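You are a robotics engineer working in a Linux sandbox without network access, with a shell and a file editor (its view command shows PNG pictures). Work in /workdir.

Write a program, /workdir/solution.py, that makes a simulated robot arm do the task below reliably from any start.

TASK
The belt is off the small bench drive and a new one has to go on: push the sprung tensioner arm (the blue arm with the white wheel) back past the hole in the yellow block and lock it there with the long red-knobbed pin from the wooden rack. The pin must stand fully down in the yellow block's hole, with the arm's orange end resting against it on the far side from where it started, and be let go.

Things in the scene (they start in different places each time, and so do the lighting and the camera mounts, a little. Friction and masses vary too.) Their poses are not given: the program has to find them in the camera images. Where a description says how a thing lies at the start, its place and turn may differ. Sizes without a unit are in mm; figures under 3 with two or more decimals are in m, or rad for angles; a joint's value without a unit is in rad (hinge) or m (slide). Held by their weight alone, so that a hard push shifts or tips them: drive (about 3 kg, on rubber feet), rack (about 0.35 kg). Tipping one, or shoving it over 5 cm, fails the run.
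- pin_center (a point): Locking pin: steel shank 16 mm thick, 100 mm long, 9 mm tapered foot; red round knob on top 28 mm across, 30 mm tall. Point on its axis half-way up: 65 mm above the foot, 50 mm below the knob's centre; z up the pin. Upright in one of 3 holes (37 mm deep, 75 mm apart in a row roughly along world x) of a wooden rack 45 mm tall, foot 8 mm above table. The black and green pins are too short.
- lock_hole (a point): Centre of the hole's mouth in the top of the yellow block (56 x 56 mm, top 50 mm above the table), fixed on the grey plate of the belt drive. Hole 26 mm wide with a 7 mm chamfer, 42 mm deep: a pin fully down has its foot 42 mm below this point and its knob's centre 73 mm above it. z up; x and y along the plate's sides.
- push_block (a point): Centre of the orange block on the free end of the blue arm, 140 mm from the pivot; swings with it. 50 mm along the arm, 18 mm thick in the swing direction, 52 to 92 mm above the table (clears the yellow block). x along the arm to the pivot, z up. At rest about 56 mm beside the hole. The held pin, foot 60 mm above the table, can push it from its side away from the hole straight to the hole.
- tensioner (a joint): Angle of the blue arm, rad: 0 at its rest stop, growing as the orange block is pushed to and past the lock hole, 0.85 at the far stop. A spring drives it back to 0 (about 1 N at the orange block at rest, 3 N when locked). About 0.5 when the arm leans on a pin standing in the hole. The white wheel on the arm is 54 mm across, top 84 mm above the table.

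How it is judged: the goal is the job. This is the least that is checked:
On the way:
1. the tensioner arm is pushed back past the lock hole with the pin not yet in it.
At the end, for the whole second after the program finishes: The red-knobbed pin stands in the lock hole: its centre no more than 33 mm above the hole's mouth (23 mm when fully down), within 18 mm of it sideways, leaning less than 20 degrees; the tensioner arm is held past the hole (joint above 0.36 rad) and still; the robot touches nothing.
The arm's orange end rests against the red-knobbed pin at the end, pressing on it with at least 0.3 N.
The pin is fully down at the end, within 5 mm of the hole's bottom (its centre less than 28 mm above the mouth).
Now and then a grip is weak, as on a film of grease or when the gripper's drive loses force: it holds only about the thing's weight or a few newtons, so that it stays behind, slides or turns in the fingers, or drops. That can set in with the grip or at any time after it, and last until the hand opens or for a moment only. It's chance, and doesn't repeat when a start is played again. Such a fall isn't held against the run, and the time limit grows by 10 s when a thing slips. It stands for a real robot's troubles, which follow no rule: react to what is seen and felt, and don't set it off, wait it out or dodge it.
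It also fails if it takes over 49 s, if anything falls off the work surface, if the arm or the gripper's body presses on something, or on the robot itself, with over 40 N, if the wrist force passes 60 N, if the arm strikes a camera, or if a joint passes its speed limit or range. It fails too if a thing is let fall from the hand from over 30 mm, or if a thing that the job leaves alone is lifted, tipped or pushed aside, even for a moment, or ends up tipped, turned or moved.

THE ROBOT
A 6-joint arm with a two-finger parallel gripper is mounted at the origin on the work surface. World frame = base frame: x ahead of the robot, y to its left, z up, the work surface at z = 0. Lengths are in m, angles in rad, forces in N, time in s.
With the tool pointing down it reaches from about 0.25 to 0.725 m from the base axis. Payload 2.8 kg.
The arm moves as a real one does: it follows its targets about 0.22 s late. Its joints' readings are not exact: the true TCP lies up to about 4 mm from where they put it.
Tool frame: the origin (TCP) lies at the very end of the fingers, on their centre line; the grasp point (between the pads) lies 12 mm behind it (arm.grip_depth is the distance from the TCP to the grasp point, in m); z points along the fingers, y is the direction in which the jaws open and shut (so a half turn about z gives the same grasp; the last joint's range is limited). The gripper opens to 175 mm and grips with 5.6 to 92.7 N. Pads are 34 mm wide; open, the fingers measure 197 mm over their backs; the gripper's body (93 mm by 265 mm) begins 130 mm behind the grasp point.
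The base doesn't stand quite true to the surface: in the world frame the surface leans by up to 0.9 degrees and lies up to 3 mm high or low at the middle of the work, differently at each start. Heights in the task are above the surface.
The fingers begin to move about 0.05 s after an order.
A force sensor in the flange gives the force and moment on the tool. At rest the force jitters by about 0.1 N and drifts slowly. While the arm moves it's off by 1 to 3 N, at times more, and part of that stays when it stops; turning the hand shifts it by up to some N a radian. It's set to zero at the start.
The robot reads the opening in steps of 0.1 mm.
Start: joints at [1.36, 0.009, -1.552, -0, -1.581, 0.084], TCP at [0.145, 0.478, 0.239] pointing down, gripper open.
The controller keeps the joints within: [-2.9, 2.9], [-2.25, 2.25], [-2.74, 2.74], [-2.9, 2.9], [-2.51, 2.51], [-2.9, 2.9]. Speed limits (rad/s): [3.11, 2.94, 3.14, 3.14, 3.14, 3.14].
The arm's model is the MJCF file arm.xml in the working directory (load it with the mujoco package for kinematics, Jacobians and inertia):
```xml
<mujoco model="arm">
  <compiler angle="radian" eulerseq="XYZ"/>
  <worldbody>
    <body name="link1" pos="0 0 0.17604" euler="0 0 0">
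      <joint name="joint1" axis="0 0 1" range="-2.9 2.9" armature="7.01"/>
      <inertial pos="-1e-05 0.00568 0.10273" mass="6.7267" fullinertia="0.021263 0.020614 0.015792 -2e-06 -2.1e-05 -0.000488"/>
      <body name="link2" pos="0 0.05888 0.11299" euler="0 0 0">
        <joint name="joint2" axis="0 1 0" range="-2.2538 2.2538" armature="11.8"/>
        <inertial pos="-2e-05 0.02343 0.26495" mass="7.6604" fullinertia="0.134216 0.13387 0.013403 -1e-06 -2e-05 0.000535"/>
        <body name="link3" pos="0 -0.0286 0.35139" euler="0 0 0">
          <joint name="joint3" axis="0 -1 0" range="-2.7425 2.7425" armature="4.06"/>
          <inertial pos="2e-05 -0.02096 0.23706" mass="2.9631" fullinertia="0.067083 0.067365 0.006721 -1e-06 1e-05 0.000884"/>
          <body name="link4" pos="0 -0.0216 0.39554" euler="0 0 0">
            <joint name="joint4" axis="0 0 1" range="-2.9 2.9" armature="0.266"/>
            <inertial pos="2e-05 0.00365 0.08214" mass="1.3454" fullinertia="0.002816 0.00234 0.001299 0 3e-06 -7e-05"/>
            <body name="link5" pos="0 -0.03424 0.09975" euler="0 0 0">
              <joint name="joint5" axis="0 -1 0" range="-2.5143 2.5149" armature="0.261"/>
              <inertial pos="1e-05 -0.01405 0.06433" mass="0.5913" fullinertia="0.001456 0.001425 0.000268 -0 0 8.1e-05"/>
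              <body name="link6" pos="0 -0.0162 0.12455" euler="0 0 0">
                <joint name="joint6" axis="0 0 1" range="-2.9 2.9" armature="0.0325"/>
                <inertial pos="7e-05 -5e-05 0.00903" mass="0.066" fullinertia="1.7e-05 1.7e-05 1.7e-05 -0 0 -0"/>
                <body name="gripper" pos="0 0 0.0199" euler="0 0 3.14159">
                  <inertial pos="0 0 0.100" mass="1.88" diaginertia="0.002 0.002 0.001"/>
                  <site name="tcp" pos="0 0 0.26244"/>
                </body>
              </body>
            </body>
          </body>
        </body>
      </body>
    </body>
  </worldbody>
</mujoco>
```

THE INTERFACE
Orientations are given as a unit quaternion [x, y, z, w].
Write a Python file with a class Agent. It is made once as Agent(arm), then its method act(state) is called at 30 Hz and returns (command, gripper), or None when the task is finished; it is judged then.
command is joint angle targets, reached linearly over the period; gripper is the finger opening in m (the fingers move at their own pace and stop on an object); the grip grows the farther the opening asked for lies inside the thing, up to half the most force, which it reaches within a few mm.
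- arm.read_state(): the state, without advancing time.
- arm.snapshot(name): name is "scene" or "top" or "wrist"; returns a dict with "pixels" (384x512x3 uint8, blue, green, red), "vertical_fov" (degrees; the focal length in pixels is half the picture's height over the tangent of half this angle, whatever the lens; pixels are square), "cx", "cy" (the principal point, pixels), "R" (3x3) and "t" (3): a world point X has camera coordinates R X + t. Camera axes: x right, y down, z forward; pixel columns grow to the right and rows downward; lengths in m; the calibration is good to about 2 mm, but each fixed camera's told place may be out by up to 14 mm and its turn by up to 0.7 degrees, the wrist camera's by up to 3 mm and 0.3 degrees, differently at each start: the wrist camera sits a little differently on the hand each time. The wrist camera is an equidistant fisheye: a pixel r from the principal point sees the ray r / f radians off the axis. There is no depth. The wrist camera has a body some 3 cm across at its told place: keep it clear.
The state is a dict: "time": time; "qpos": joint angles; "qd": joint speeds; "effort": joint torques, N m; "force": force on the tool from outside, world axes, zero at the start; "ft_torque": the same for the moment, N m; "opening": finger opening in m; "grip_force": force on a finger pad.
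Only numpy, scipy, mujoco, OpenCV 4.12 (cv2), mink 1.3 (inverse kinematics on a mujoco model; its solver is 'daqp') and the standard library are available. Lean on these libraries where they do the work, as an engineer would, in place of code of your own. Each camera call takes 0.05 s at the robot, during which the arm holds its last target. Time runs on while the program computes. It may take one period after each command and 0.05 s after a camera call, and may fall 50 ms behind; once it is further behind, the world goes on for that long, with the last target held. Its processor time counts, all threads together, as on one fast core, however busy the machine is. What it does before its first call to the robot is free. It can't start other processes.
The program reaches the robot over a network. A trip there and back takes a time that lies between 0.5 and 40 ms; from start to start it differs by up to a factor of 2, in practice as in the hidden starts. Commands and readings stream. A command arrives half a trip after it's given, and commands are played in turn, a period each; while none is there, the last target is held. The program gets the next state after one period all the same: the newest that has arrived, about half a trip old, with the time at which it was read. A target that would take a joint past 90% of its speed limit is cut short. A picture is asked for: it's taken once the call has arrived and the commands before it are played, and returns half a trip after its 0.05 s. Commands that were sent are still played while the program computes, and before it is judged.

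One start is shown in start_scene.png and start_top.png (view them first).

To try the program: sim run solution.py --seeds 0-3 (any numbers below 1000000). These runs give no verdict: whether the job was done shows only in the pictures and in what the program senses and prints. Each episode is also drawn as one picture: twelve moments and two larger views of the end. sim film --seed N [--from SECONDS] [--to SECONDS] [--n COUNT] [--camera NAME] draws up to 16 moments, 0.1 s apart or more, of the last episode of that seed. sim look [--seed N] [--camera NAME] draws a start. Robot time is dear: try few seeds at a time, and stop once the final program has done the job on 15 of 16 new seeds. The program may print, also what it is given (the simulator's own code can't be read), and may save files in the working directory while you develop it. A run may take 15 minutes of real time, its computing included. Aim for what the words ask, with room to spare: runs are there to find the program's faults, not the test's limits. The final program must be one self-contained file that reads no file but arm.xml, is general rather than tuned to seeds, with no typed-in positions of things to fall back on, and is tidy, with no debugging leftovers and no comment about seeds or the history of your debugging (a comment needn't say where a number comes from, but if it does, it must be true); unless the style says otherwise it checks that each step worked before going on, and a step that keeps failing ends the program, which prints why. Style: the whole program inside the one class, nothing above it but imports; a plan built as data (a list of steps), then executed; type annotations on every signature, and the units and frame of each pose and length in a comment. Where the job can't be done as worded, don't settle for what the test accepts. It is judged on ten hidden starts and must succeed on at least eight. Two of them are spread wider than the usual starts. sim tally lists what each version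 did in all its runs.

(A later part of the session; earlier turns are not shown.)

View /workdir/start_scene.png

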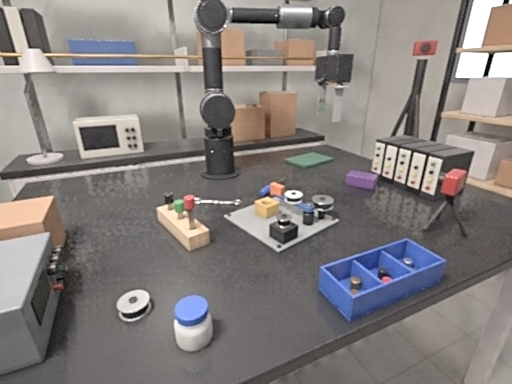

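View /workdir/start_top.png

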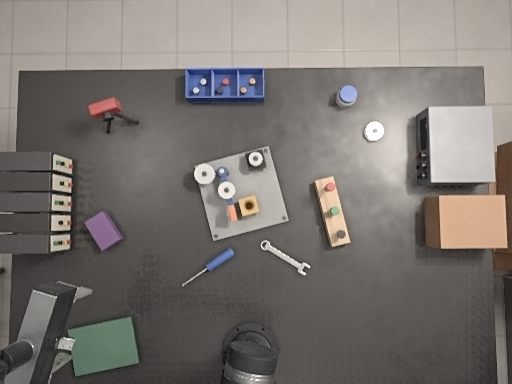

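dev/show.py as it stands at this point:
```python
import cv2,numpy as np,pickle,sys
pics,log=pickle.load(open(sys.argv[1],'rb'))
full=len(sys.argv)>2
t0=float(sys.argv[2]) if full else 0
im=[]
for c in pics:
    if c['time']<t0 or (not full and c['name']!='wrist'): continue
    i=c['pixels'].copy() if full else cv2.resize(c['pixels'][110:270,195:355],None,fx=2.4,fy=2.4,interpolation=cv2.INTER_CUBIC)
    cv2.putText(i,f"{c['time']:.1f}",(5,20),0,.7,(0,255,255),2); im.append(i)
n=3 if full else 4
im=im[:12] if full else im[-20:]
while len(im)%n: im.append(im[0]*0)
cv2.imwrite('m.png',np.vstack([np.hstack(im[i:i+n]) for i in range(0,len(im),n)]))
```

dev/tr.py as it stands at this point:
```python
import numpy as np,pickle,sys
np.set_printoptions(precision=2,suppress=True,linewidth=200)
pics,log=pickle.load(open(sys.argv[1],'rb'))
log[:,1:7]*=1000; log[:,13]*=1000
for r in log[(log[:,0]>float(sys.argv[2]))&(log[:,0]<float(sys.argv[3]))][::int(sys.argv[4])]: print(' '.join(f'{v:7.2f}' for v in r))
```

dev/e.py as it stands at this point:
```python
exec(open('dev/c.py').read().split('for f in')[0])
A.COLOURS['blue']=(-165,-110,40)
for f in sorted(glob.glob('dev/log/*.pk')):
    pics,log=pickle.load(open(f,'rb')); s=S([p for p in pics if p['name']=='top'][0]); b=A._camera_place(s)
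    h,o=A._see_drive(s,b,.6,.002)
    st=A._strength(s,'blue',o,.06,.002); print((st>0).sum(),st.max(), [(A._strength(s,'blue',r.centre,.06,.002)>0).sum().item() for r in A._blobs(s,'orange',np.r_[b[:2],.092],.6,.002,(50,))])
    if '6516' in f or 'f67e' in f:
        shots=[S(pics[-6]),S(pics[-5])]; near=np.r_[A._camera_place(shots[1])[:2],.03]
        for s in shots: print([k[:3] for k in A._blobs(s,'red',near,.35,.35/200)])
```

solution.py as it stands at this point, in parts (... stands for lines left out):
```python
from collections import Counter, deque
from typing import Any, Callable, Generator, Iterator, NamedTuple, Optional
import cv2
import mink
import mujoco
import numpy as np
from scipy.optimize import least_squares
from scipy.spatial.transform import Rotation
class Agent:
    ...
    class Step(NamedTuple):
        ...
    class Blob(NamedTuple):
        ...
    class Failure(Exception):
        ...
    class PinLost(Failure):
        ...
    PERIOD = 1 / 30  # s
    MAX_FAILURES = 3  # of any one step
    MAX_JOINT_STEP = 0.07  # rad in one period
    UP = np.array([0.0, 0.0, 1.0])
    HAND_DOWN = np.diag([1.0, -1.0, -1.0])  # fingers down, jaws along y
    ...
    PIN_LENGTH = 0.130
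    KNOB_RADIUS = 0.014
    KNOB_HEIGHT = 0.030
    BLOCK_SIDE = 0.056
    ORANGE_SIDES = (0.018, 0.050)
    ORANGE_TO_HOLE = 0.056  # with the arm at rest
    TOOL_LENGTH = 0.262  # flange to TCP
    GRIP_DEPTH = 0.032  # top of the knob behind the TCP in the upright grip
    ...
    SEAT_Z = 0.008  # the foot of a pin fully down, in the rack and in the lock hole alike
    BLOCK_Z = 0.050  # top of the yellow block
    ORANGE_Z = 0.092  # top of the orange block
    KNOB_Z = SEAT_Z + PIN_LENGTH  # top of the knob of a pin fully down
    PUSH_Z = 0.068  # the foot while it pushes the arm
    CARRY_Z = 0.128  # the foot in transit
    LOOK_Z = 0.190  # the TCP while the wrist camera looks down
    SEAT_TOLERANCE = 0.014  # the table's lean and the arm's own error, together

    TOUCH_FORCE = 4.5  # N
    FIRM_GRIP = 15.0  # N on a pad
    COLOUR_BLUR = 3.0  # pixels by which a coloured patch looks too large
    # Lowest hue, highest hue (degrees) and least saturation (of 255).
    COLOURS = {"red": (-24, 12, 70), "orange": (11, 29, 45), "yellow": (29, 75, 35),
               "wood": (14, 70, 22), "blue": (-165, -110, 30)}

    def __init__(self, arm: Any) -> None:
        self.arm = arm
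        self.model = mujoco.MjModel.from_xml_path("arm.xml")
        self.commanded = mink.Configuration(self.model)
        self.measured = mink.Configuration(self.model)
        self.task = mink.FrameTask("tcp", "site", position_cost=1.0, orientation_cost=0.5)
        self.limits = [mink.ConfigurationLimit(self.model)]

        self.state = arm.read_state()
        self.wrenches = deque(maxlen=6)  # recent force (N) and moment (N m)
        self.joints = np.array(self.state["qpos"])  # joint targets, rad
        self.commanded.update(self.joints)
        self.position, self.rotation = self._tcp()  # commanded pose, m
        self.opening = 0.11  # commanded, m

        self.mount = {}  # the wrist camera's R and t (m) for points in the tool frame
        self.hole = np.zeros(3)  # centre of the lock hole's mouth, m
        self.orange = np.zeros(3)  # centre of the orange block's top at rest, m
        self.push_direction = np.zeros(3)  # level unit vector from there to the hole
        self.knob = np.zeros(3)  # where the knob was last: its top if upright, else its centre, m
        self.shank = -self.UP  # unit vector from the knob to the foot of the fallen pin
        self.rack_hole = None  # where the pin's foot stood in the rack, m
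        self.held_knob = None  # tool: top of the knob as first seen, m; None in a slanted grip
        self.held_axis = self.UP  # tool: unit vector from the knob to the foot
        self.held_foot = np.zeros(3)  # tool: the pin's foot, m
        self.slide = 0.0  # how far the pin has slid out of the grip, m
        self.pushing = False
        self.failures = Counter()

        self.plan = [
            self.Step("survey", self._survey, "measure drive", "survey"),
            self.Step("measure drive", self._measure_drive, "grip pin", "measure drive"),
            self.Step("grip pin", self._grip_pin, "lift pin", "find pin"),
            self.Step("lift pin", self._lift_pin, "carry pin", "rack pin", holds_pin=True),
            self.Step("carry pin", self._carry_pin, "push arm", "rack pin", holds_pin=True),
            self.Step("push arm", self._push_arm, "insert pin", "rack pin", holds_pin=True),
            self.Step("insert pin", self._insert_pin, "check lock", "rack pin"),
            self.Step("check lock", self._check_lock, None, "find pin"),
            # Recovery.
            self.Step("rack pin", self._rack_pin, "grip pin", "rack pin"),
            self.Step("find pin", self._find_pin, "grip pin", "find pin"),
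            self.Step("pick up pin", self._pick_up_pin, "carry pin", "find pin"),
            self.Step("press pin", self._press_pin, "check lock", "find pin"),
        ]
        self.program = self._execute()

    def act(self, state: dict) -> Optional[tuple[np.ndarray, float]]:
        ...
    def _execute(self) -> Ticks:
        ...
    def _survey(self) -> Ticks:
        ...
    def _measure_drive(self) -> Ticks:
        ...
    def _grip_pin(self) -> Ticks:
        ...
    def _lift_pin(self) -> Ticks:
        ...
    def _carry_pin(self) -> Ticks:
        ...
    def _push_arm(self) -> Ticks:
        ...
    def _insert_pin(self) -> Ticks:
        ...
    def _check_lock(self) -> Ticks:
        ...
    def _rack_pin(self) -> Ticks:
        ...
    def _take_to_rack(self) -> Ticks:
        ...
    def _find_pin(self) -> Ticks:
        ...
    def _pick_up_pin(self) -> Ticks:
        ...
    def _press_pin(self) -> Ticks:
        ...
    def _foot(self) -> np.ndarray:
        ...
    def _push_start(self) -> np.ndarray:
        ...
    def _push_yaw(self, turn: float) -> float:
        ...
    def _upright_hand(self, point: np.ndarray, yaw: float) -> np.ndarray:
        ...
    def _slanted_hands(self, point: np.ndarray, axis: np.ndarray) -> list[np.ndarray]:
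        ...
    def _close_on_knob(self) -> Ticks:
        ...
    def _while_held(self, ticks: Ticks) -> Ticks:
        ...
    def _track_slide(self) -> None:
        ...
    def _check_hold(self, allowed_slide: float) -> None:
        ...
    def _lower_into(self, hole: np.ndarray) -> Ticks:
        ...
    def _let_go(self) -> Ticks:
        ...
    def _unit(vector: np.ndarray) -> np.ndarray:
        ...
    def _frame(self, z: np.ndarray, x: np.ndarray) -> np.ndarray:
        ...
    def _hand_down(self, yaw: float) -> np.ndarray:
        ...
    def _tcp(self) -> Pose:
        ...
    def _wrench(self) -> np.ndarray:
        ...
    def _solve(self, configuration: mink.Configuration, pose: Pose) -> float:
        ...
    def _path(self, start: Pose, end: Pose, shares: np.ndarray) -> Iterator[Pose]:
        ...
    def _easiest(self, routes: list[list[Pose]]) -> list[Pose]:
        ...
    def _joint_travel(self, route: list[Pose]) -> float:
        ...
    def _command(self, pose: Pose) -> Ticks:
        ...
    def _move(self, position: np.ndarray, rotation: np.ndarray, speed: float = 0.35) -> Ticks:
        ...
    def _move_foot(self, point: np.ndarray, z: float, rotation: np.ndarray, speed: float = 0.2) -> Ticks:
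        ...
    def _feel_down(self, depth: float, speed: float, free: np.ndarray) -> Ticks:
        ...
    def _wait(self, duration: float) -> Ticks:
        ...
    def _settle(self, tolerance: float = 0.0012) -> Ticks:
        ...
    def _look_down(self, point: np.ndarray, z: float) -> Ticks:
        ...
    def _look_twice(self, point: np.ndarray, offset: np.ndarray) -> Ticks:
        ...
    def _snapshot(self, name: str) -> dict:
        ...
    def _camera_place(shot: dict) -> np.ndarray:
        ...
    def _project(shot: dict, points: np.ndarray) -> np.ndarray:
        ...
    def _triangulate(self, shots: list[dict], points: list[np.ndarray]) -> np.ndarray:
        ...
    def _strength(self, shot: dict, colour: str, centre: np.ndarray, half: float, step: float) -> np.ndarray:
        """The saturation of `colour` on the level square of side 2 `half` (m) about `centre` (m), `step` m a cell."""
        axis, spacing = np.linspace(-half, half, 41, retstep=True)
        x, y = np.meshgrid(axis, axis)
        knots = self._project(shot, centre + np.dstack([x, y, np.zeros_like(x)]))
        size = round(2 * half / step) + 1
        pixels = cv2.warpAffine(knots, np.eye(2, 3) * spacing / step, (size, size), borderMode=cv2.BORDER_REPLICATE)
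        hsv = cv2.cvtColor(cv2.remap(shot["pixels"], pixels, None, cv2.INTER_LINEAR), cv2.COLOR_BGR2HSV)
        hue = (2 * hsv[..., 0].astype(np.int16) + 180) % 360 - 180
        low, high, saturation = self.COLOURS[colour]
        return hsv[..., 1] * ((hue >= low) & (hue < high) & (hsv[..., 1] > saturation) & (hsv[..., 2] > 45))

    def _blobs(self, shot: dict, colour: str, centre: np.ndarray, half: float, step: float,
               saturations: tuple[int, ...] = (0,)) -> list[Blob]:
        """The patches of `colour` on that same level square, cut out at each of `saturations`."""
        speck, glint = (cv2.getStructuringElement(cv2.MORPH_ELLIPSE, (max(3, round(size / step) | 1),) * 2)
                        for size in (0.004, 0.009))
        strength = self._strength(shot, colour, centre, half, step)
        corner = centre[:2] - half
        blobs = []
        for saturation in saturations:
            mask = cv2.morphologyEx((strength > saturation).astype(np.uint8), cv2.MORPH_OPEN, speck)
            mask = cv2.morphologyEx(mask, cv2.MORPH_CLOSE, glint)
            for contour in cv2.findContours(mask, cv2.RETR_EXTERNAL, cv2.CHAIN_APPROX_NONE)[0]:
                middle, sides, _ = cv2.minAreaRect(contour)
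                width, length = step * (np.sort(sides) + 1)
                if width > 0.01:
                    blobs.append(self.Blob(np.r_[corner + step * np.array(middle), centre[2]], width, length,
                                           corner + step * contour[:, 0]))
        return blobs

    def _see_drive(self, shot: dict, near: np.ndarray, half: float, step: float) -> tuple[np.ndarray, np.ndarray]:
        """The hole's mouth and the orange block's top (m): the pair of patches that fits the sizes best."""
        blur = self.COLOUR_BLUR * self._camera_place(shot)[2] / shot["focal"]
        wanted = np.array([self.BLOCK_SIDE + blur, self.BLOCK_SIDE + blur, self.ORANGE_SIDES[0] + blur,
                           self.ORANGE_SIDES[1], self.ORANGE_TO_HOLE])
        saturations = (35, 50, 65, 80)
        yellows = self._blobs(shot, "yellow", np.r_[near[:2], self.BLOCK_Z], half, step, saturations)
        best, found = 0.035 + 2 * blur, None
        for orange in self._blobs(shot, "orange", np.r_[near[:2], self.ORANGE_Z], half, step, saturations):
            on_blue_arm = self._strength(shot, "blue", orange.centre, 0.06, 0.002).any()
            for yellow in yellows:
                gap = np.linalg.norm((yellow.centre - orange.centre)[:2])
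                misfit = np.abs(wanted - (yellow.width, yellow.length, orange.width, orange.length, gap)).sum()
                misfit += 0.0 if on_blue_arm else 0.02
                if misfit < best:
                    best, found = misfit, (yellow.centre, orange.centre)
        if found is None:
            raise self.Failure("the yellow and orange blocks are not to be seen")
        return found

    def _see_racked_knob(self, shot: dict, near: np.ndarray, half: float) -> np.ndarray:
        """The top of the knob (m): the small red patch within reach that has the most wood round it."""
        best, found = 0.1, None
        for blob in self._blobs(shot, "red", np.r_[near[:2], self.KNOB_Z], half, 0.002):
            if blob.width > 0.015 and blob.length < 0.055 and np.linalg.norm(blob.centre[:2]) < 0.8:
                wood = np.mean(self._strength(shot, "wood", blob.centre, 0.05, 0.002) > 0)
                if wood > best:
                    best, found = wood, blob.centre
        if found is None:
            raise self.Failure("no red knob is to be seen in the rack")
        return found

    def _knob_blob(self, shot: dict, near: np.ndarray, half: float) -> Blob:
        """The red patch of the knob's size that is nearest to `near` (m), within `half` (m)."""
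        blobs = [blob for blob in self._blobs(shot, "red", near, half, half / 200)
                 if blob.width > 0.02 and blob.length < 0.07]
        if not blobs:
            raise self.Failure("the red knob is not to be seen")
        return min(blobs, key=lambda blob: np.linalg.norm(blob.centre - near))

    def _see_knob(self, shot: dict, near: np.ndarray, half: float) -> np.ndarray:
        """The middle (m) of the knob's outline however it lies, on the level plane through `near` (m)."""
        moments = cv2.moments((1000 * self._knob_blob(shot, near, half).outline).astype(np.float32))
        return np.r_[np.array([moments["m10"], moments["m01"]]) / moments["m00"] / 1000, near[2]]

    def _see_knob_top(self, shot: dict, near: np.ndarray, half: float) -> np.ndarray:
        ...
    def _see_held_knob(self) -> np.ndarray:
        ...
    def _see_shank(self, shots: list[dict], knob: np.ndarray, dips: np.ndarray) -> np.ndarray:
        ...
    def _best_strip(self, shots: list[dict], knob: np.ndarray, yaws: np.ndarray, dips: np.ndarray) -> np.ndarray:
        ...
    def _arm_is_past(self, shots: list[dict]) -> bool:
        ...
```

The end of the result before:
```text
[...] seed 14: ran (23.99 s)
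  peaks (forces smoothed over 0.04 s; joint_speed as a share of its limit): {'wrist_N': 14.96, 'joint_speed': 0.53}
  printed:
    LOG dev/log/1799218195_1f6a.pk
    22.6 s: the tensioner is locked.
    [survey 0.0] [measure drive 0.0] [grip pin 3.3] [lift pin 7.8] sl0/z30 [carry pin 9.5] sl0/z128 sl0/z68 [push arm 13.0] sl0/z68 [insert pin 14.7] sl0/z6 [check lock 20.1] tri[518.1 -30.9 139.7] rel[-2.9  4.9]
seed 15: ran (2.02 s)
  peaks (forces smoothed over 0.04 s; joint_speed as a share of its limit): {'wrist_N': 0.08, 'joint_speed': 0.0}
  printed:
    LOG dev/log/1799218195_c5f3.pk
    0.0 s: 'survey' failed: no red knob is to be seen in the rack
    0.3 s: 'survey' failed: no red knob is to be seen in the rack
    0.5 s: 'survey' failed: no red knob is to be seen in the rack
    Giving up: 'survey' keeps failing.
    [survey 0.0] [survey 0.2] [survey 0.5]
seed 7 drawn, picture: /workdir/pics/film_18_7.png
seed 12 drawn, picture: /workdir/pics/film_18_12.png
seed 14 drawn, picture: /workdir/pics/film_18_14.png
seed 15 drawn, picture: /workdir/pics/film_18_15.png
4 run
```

```bash
cd /workdir; cat > dev/e.py <<'E'
exec(open('dev/c.py').read().split('for f in')[0])
ims=[]
for f in sorted(glob.glob('dev/log/*.pk')):
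    pics,log=pickle.load(open(f,'rb')); s=[p for p in pics if p['name']=='top'][0]
    if 'focal' not in s: s=S(s)
    b=A._camera_place(s)
    R=[(round(k.width*1e3),round(k.length*1e3),round(float(np.mean(A._strength(s,'wood',k.centre,.05,.002)>0)),2),k.centre[:2]) for k in A._blobs(s,'red',np.r_[b[:2],.138],.6,.002)]
    if 'c5f3' in f:
        print(R); cv2.imwrite('m.png',cv2.resize(s['pixels'],None,fx=3,fy=3,interpolation=cv2.INTER_CUBIC))
E
python3 dev/e.py
```

View /workdir/m.png

```text
[(61, 96, 0.01, array([0.8  , 0.478])), (14, 16, 0.59, array([ 0.484, -0.408]))]
```

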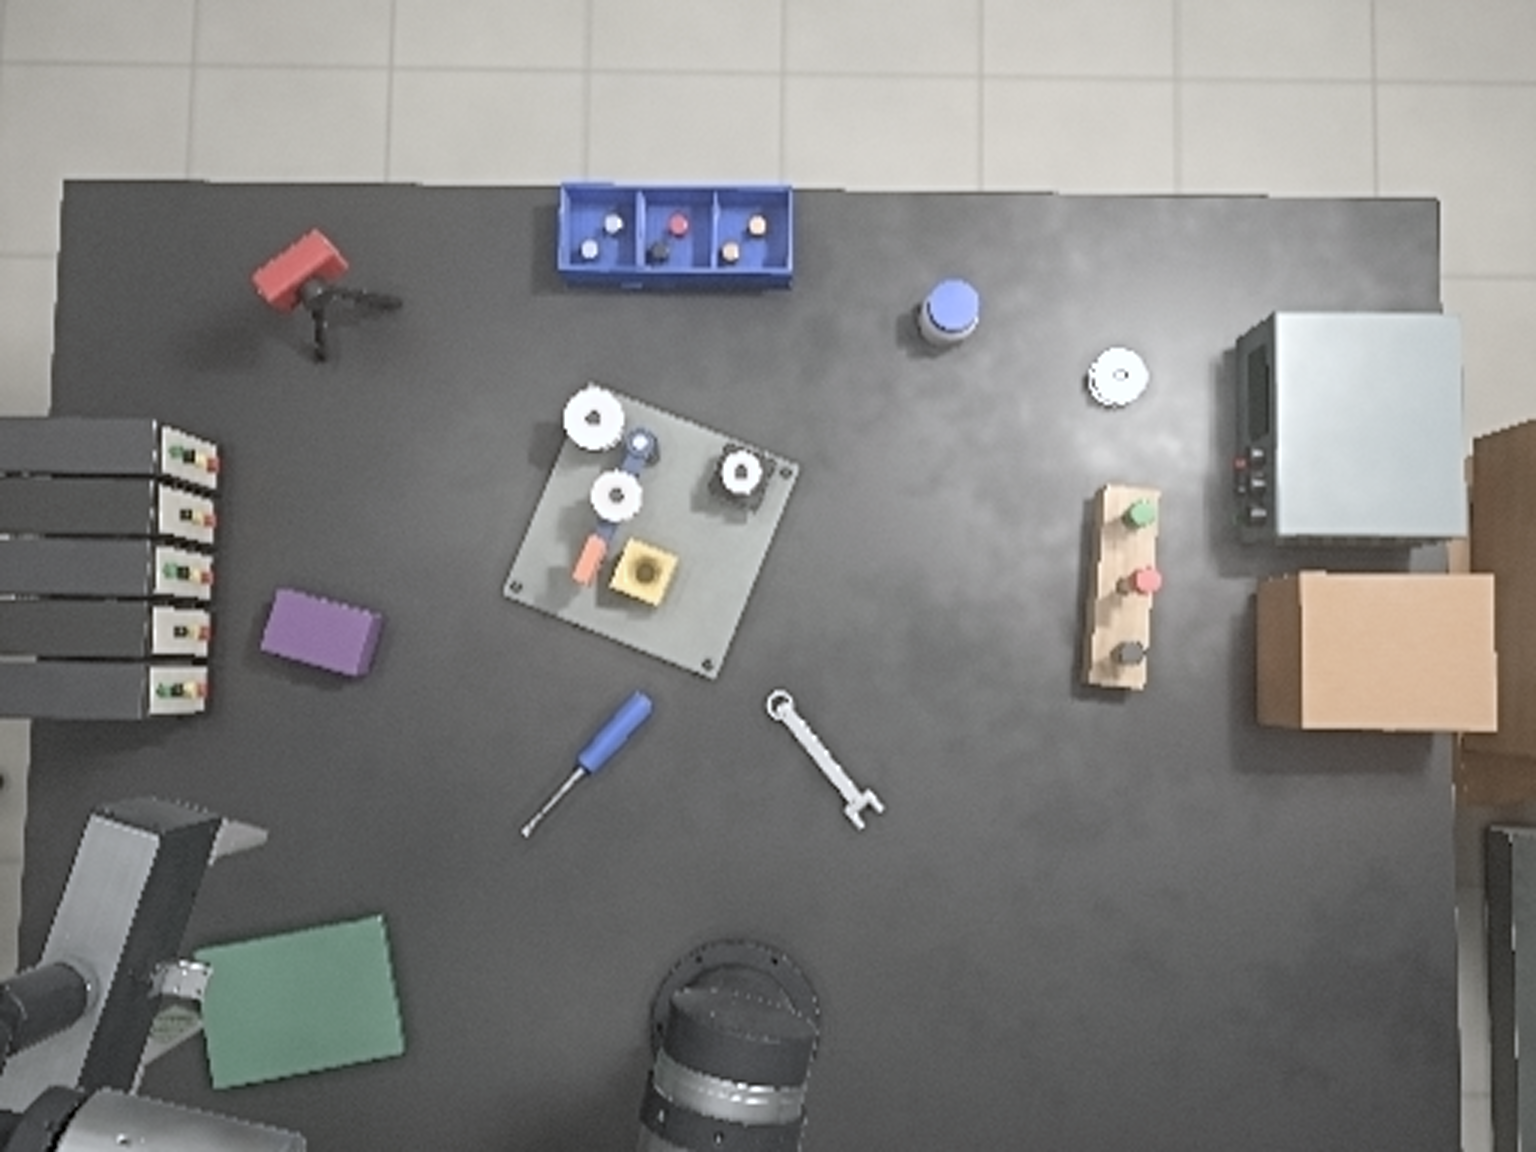

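```bash
cd /workdir; python3 - <<'E'
exec(open('dev/ed.py').read())
between('    # Lowest hue','    def __init__','''    # Lowest and highest hue, degrees.
    HUES = {"red": (-24, 12), "orange": (11, 29), "yellow": (29, 75), "wood": (14, 70), "blue": (-165, -110)}
    SATURATIONS = (80, 65, 50, 35)  # of 255; glare washes colours out, so patches are cut at each

''')
rep('''        low, high, saturation = self.COLOURS[colour]
''','''        low, high = self.HUES[colour]
''')
rep(' & (hsv[..., 1] > saturation)','')
rep('''half: float, step: float,
               saturations: tuple[int, ...] = (0,)) -> list[Blob]:
        """The patches of `colour` on that same level square, cut out at each of `saturations`."""''','''half: float, step: float) -> list[Blob]:
        """The patches of `colour` on that same level square, those cut at the highest saturation first."""''')
rep('for saturation in saturations:','for saturation in self.SATURATIONS:')
rep('''        saturations = (35, 50, 65, 80)
''','')
s=s.replace('half, step, saturations)','half, step)')
rep('0.06, 0.002).any()','0.06, 0.002).max() > 30')
rep('0.05, 0.002) > 0)','0.05, 0.002) > 22)')
between('''        blobs = [blob for blob in self._blobs(shot, "red", near''','    def _see_knob(','''        blobs = [blob for blob in self._blobs(shot, "red", near, half, half / 150)
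                 if blob.width > 0.024 and blob.length < 0.06]
        if not blobs:
            raise self.Failure("the red knob is not to be seen")
        nearest = min(blobs, key=lambda blob: np.linalg.norm(blob.centre - near))
        return next(blob for blob in blobs if np.linalg.norm(blob.centre - nearest.centre) < self.KNOB_RADIUS)

''')
rep('''"""The red patch of the knob's size that is nearest to `near` (m), within `half` (m)."""''','''"""The cleanest cut of the knob-sized red patch nearest to `near` (m), within `half` (m)."""''')
rep('if blob.width > 0.015 and blob.length < 0.055','if blob.width > 0.017 and blob.length < 0.055')
save()
E
sed -i 's/.002)>0))/.002)>22))/; s/if .c5f3. in f:/if 1:/; s/print(R); cv2.*/print(A._see_racked_knob(s,b,.6),[r[:3] for r in R if r[0]>17 and r[1]<55])/' dev/e.py; python3 dev/e.py
cat > dev/fault.py <<'E'

_B2=Agent
class Agent(_B2):
    # harness only: FAULT = (step, delay, duration or None, commanded opening)
    _on=None; _done=False; _step=''; _t0=0
    def act(s,st):
        r=super().act(st)
        if r is None: return r
        step,delay,dur,op=FAULT
        if s._on is None and s._step==step and st['time']-s._t0>delay: s._on=st['time']; s._ev.append(f'FAULT@{s._on:.1f}')
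        if s._on is not None and not s._done:
            if s.opening>0.02 or (dur and st['time']-s._on>dur): s._done=True
            else: return r[0],op
        return r
E
cat > gof.sh <<'E'
#!/bin/bash
cd /workdir; (cat solution.py dev/hook.py dev/fault.py; echo "FAULT=$2") > faultrun.py; sim run faultrun.py --seeds $1
E
chmod +x gof.sh; ./gof.sh 15,16 '("carry pin",0.9,0.35,0.032)'
```

```text
[ 0.584 -0.293  0.138] [(25, 26, 0.69), (24, 28, 0.69), (26, 27, 0.69), (26, 27, 0.69), (20, 23, 0.0)]
[ 0.543 -0.322  0.138] [(26, 28, 0.45), (26, 35, 0.44), (30, 30, 0.44), (19, 23, 0.0), (30, 30, 0.44), (22, 25, 0.0)]
[ 0.409 -0.234  0.138] [(26, 26, 0.66), (26, 26, 0.66), (26, 28, 0.65), (19, 21, 0.0), (26, 28, 0.65), (23, 25, 0.0)]
[ 0.57  -0.21   0.138] [(25, 29, 0.51), (26, 28, 0.5), (26, 28, 0.5), (18, 22, 0.12), (26, 28, 0.5), (20, 20, 0.0)]
[ 0.609 -0.365  0.138] [(22, 24, 0.44), (26, 30, 0.4), (28, 32, 0.39), (30, 32, 0.39), (19, 23, 0.0)]
[ 0.583 -0.192  0.138] [(22, 25, 0.65), (22, 26, 0.64), (22, 29, 0.64), (22, 29, 0.64), (19, 23, 0.0)]
[ 0.51  -0.316  0.138] [(24, 30, 0.62), (24, 34, 0.61), (24, 35, 0.6), (26, 34, 0.59), (20, 23, 0.0)]
[ 0.5   -0.166  0.138] [(22, 23, 0.52), (22, 23, 0.52), (22, 23, 0.52), (18, 20, 0.0), (22, 23, 0.52), (20, 23, 0.0)]
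[ 0.603 -0.232  0.138] [(20, 23, 0.67), (22, 23, 0.67), (22, 23, 0.67), (22, 23, 0.67), (20, 20, 0.0)]
[ 0.489 -0.213  0.138] [(24, 32, 0.63), (24, 32, 0.63), (24, 32, 0.63), (19, 20, 0.0), (24, 32, 0.63), (22, 26, 0.0)]
[ 0.409 -0.234  0.138] [(26, 26, 0.66), (26, 26, 0.66), (26, 28, 0.65), (20, 20, 0.0), (26, 28, 0.65), (23, 25, 0.0)]
[ 0.568 -0.308  0.138] [(23, 23, 0.61), (26, 29, 0.59), (29, 33, 0.56), (19, 20, 0.0), (18, 19, 0.14), (29, 34, 0.56), (22, 22, 0.0)]
[ 0.488 -0.409  0.138] [(19, 20, 0.58), (22, 28, 0.56), (28, 30, 0.52), (18, 18, 0.0)]
[ 0.604 -0.231  0.138] [(22, 23, 0.68), (22, 24, 0.67), (22, 24, 0.67), (22, 24, 0.67), (20, 20, 0.01)]
seed 15: ran (40.45 s, 0.12 s of it while the program computed)
  peaks (forces smoothed over 0.04 s; joint_speed as a share of its limit): {'wrist_N': 17.6, 'joint_speed': 0.58}
  printed:
    LOG dev/log/1799218292_f950.pk
    11.1 s: 'carry pin' failed: the pin has left the fingers
    39.0 s: the tensioner is locked.
    [survey 0.0] [measure drive 0.0] [grip pin 3.0] [lift pin 8.0] sl0/z30 [carry pin 9.6] FAULT@10.5 [find pin 11.1] shank[-0.07  -0.998 -0.   ] tri[ 501.2 -125.6   16.9] rel[   6.9 -237.8] shank[-0.078 -0.989 -0.122] [pick up pin 15.5] [carry pin 24.2] sl0/z128 sl0/z68 [push arm 27.8] sl0/z68 [insert pin 29.3] sl0/z15 [check lock 36.7] tri[491.3 119.7 137.3] rel[-3.   7.5]
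seed 16: ran (40.62 s, 0.15 s of it while the program computed)
  peaks (forces smoothed over 0.04 s; joint_speed as a share of its limit): {'wrist_N': 15.67, 'joint_speed': 0.61}
  printed:
    LOG dev/log/1799218293_e00a.pk
    10.9 s: 'carry pin' failed: the pin has left the fingers
    39.2 s: the tensioner is locked.
    [survey 0.0] [measure drive 0.0] [grip pin 3.0] [lift pin 7.8] sl0/z30 [carry pin 9.4] FAULT@10.4 [find pin 11.0] shank[ 0.026 -1.    -0.   ] tri[460.6 160.7  30.9] rel[  9.9 -53.4] shank[ 0.052 -0.991 -0.122] [pick up pin 15.3] [carry pin 24.1] sl0/z128 sl0/z68 [push arm 27.6] sl0/z68 [insert pin 29.2] sl0/z13 [check lock 36.9] tri[442.3 224.4 137.7] rel[-8.5 10.3]
seed 15 drawn, picture: /workdir/pics/film_20_15.png
seed 16 drawn, picture: /workdir/pics/film_20_16.png
2 run
```

View /workdir/pics/film_20_16.png

```bash
cd /workdir; python3 dev/show.py dev/log/1799218293_e00a.pk 10.5; python3 dev/tr.py dev/log/1799218293_e00a.pk 17 34 6;  sim film --seed 16 --from 17 --to 37 --n 12
```

View /workdir/m.png

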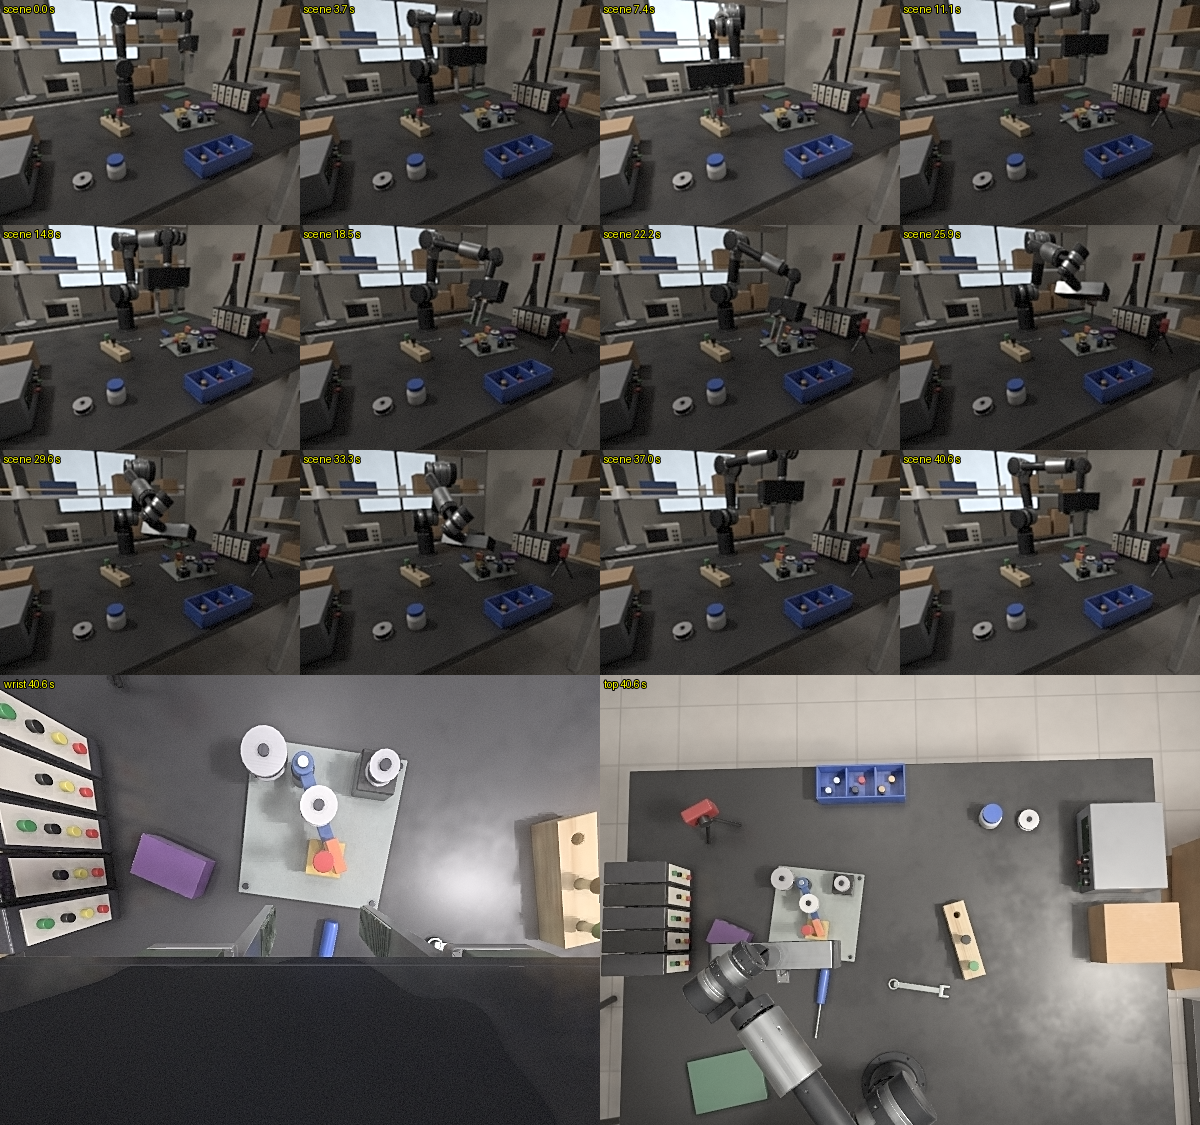

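```text
  17.01  460.89  158.14  228.65  463.53  150.46  221.59   -0.39    0.12    1.38    0.46   -0.01   -0.02   47.95    0.00
  17.21  460.69  159.67  229.94  462.78  156.40  226.27    0.83   -0.22    2.12    0.51   -0.02   -0.00   47.95    0.00
  17.41  460.68  159.74  227.91  462.35  159.17  228.64    1.58   -0.14    1.59    0.56   -0.07    0.06   47.95    0.00
  17.61  460.68  159.74  196.01  461.60  159.67  229.09    2.01   -0.23    2.36    0.57   -0.10    0.05   47.95    0.00
  17.81  460.68  159.74  147.17  461.68  159.88  209.58    1.86   -0.63    3.46    0.51   -0.09    0.05   47.95    0.00
  18.01  460.68  159.74  128.09  461.14  159.42  167.14    1.19   -1.15    1.25    0.56   -0.08    0.03   47.95    0.00
  18.21  460.68  159.74  128.00  460.21  159.06  137.06    1.87   -0.56    0.16    0.59   -0.05    0.02   47.95    0.00
  18.41  460.68  159.74  125.33  460.85  159.82  130.18    2.23   -0.47    2.37    0.56   -0.07    0.06   47.95    0.00
  18.61  460.68  159.74  117.33  461.03  160.08  127.47    2.46   -0.92    2.83    0.52   -0.07    0.04   47.95    0.00
  18.81  460.68  159.74  109.33  460.74  159.83  120.47    0.98   -0.56    2.16    0.55   -0.06    0.04   47.95    0.00
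  19.01  460.68  159.74  101.33  460.66  159.78  112.59    1.41   -0.26    1.74    0.55   -0.07    0.03   47.95    0.00
  19.21  460.68  159.74   93.33  460.68  159.79  104.66    1.41   -0.99    1.86    0.55   -0.08    0.04   47.95    0.00
  19.41  460.68  159.74   85.33  460.67  159.80   96.67    2.39    0.39    1.52    0.56   -0.08    0.07   47.95    0.00
  19.61  460.68  159.74   77.33  460.68  159.81   88.68    2.25   -0.04    2.15    0.57   -0.09    0.05   47.95    0.00
  19.81  460.68  159.74   69.33  460.68  159.82   80.68    1.87    0.01    1.76    0.54   -0.09    0.05   47.95    0.00
  20.01  460.68  159.74   61.33  460.68  159.83   72.68    2.47    0.57    1.83    0.57   -0.08    0.06   47.95    0.00
  20.21  460.68  159.74   53.33  460.67  159.84   64.68    2.16   -0.02    1.67    0.57   -0.06    0.03   47.95    0.00
  20.41  460.68  159.74   47.00  460.67  159.85   56.68    1.95   -0.25    2.38    0.53   -0.09    0.04   47.95    0.00
  20.61  460.68  159.74   44.00  460.54  159.79   49.48    2.15   -0.18    1.66    0.56   -0.08    0.03   47.95    0.00
  20.81  460.68  159.74   41.00  460.68  159.88   45.54    1.67   -0.42    2.08    0.55   -0.07    0.03   47.95    0.00
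  21.01  460.68  159.74   38.00  460.69  159.90   42.37    1.93   -0.61    2.07    0.54   -0.08    0.05   47.95    0.00
  21.21  460.68  159.74   35.00  460.66  159.89   39.29    1.49   -0.33    2.11    0.54   -0.07    0.04   47.95    0.00
  21.41  460.68  159.74   32.00  460.64  159.88   36.26    1.53   -0.86    1.92    0.55   -0.07    0.02   47.95    0.00
  21.61  460.68  159.74   29.00  460.63  159.88   33.26    1.87    0.45    1.96    0.56   -0.09    0.06   47.95    0.00
  21.81  460.68  159.74   26.00  460.63  159.90   30.26    1.67    0.14    1.92    0.56   -0.07    0.05   47.95    0.00
  22.01  460.68  159.74   24.00  460.63  159.90   27.26    0.84   -0.15    1.85    0.55   -0.06    0.02   47.95    0.00
  22.21  460.68  159.74   24.00  460.55  159.85   24.73    1.09   -0.29    2.27    0.55   -0.06    0.04   47.95    0.00
  22.41  460.68  159.74   24.00  463.29  160.48   24.23   -0.09   -0.78    2.68    0.44   -0.12    0.02   27.24   46.18
  22.61  460.68  159.74   24.00  463.18  160.41   24.28    6.15    0.50    1.10    0.86   -1.19    0.37   27.24   46.21
  22.81  460.68  159.74   26.88  463.12  160.42   24.28    7.52    0.16    1.15    0.87   -1.57    0.49   27.24   46.37
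  23.01  460.68  159.74   47.99  462.96  160.34   24.34   13.02    4.34   -1.00    1.90   -2.81    0.85   27.24   46.05
  23.21  460.68  159.74   91.09  458.45  157.59   34.95    1.70   -0.22   -0.65    0.85   -0.08    0.06   27.24   46.21
  23.41  460.68  159.74  145.28  459.10  158.22   71.01    2.50   -2.58    0.19    0.83   -0.09    0.07   27.24   46.21
  23.61  460.68  159.74  193.76  460.07  158.74  120.26    1.86   -0.18   -0.73    0.80   -0.07    0.05   27.24   46.21
  23.81  460.68  159.74  222.69  460.73  159.14  170.60    1.24   -0.30    0.31    0.76   -0.07    0.05   27.24   46.21
  24.01  460.68  159.74  229.97  460.65  159.34  207.16    2.46   -0.82    1.63    0.73   -0.04    0.04   27.24   46.21
  24.21  460.51  160.94  230.09  460.57  159.62  224.24    1.75   -0.36    0.88    0.75   -0.05    0.06   27.24   46.21
  24.41  459.20  170.29  230.79  459.98  160.94  228.24    1.81    0.14   -0.39    0.79   -0.06    0.05   27.24   46.21
  24.61  456.29  191.06  232.36  457.27  166.68  229.50    0.62   -0.33    0.54    0.62   -0.11    0.03   27.24   46.21
  24.81  452.14  220.73  234.60  453.35  182.57  229.73    0.53   -0.69   -1.50    0.29   -0.22    0.03   27.24   46.21
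  25.01  447.57  253.32  237.05  449.77  208.73  232.15    2.07    0.34   -3.13   -0.24   -0.46   -0.01   27.24   46.21
  25.21  443.57  281.86  239.20  445.02  239.52  233.63    1.06    2.02   -3.81   -0.90   -0.65    0.03   27.24   46.21
  25.41  440.92  300.78  240.63  442.06  269.31  235.95    0.68    2.10   -5.58   -1.41   -0.89    0.02   27.24   46.21
  25.61  439.87  308.34  241.20  440.91  291.61  238.51    0.92    4.71   -4.44   -1.70   -1.09   -0.02   27.24   46.22
  25.81  439.78  308.98  241.24  440.48  303.54  240.21    0.27    5.85   -5.70   -1.88   -1.15   -0.03   27.24   46.22
  26.01  439.78  308.98  238.24  440.02  307.88  241.69    1.35    6.03   -5.14   -1.86   -1.16   -0.04   27.24   46.23
  26.21  439.78  308.98  229.24  439.82  308.85  240.84    1.31    6.29   -4.84   -1.85   -1.16   -0.03   27.24   46.23
  26.41  439.78  308.98  220.24  439.86  309.21  234.88    0.72    6.75   -5.33   -1.86   -1.15   -0.01   27.24   46.23
  26.61  439.78  308.98  211.24  439.89  309.39  224.99    0.65    6.56   -4.90   -1.88   -1.16    0.00   27.24   46.23
  26.81  439.78  308.98  202.24  439.92  309.04  215.40    2.20    6.35   -3.66   -1.84   -1.18   -0.02   27.24   46.23
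  27.01  439.78  308.98  193.24  439.97  308.84  206.17    0.86    6.08   -4.89   -1.87   -1.18   -0.01   27.24   46.23
  27.21  439.78  308.98  184.24  440.04  308.71  197.08    0.89    5.58   -4.90   -1.86   -1.16    0.01   27.24   46.23
  27.41  439.78  308.98  181.24  440.10  308.59  188.04    1.14    6.02   -4.30   -1.88   -1.14   -0.02   27.24   46.23
  27.61  439.78  308.98  181.24  440.01  308.52  182.42    0.75    6.35   -5.31   -1.89   -1.18    0.00   27.24   46.23
  27.81  440.00  306.44  181.24  440.16  308.51  181.64    1.18    6.28   -4.70   -1.86   -1.17   -0.00   27.24   46.23
  28.01  441.11  293.54  181.24  439.93  308.13  180.95    0.83    6.60   -4.91   -1.87   -1.16   -0.03   27.24   46.23
  28.21  443.08  270.85  181.24  439.43  299.82  179.94    0.21    6.75   -5.61   -1.83   -1.14    0.01   27.24   46.22
  28.41  445.25  245.86  181.24  442.11  280.32  180.89    0.65    8.48   -5.57   -1.48   -1.12   -0.18   27.24   46.19
  28.61  446.85  227.43  181.24  444.53  256.05  181.10    0.40    8.20   -4.96   -1.41   -1.01   -0.10   27.24   46.19
  28.81  447.46  220.28  181.24  446.67  235.36  181.13    1.29    9.45   -4.83   -1.32   -1.15   -0.29   27.24   46.18
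  29.01  447.50  219.92  181.24  447.38  223.91  181.13    1.13    8.43   -5.25   -1.35   -1.10   -0.23   27.24   46.18
  29.21  447.50  219.92  179.58  447.37  220.87  181.24    0.23    8.81   -4.35   -1.34   -1.11   -0.24   27.24   46.18
  29.41  447.50  219.92  174.58  447.23  220.25  180.75   -0.31    9.04   -3.88   -1.20   -0.92   -0.16   27.24   46.19
  29.61  447.50  219.92  169.58  446.61  219.69  177.79   -1.10    8.59   -4.03   -1.21   -0.86   -0.07   27.24   46.19
  29.81  447.50  219.92  164.58  447.81  219.76  172.52    0.05    8.94   -3.48   -1.12   -0.80   -0.11   27.24   46.20
  30.01  447.50  219.92  159.58  447.59  219.82  166.91    0.29    8.80   -3.83   -1.22   -0.91   -0.12   27.24   46.19
  30.21  447.50  219.92  154.58  447.55  219.81  161.76   -0.81    8.33   -4.46   -1.23   -0.87   -0.10   27.24   46.19
  30.41  447.50  219.92  149.58  447.59  219.77  156.71   -0.24    8.73   -3.91   -1.22   -0.90   -0.11   27.24   46.19
  30.61  447.50  219.92  144.58  447.59  219.73  151.69   -0.45    7.60   -3.72   -1.23   -0.90   -0.11   27.24   46.19
  30.81  447.50  219.92  139.58  447.63  219.68  146.68   -0.58    8.46   -4.21   -1.26   -0.90   -0.10   27.24   46.20
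  31.01  447.50  219.92  135.24  447.66  219.63  141.67    0.64    8.33   -4.05   -1.25   -0.92   -0.13   27.24   46.20
  31.21  447.50  219.92  132.84  447.64  219.58  136.95    0.36    8.24   -4.38   -1.28   -0.90   -0.09   27.24   46.20
  31.41  447.50  219.92  130.44  447.68  219.55  134.00    0.14    9.02   -3.71   -1.28   -0.92   -0.11   27.24   46.20
  31.61  447.50  219.92  128.04  447.71  219.53  131.51    0.16    8.65   -3.75   -1.26   -0.92   -0.12   27.24   46.20
  31.81  447.50  219.92  125.64  447.70  219.51  129.06    0.22    8.39   -3.81   -1.30   -0.93   -0.11   27.24   46.20
  32.01  447.50  219.92  126.74  447.54  219.82  126.74    0.96    8.42    0.59   -0.41   -0.47   -0.20   27.24   46.22
  32.21  447.50  219.92  126.74  447.28  220.03  126.54    0.37    7.71   12.05    2.18    1.00   -0.23   27.24   46.29
  32.41  447.50  219.92  126.74  447.25  220.02  126.56    0.79    7.95   11.52    1.98    0.82   -0.29   27.24   46.28
  32.61  447.50  219.92  126.74  447.31  219.75  126.01    1.49    5.38   -2.24   -1.43   -0.93   -0.02   36.42    0.00
  32.81  447.50  219.92  126.74  447.30  219.75  125.99    1.02    5.64   -2.49   -1.48   -0.94   -0.01   57.96    0.00
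  33.01  447.50  219.92  126.74  447.30  219.75  125.99    1.35    5.87   -2.98   -1.48   -0.95   -0.01   79.79    0.00
  33.21  447.74  219.50  127.38  447.30  219.75  126.00    1.11    5.76   -2.71   -1.48   -0.95   -0.01   89.79    0.00
  33.41  455.41  205.87  147.61  447.41  219.74  126.26    1.02    5.63   -2.89   -1.48   -0.94   -0.01   89.93    0.00
  33.61  464.55  189.64  171.70  451.21  213.35  138.89    0.69    8.33   -4.64   -1.51   -0.96   -0.01   89.93    0.00
  33.81  465.28  188.34  176.13  461.89  196.53  162.54    1.37    5.30   -2.01   -1.43   -0.92    0.01   89.93    0.00
picture: /workdir/pics/part_0_16.png
```

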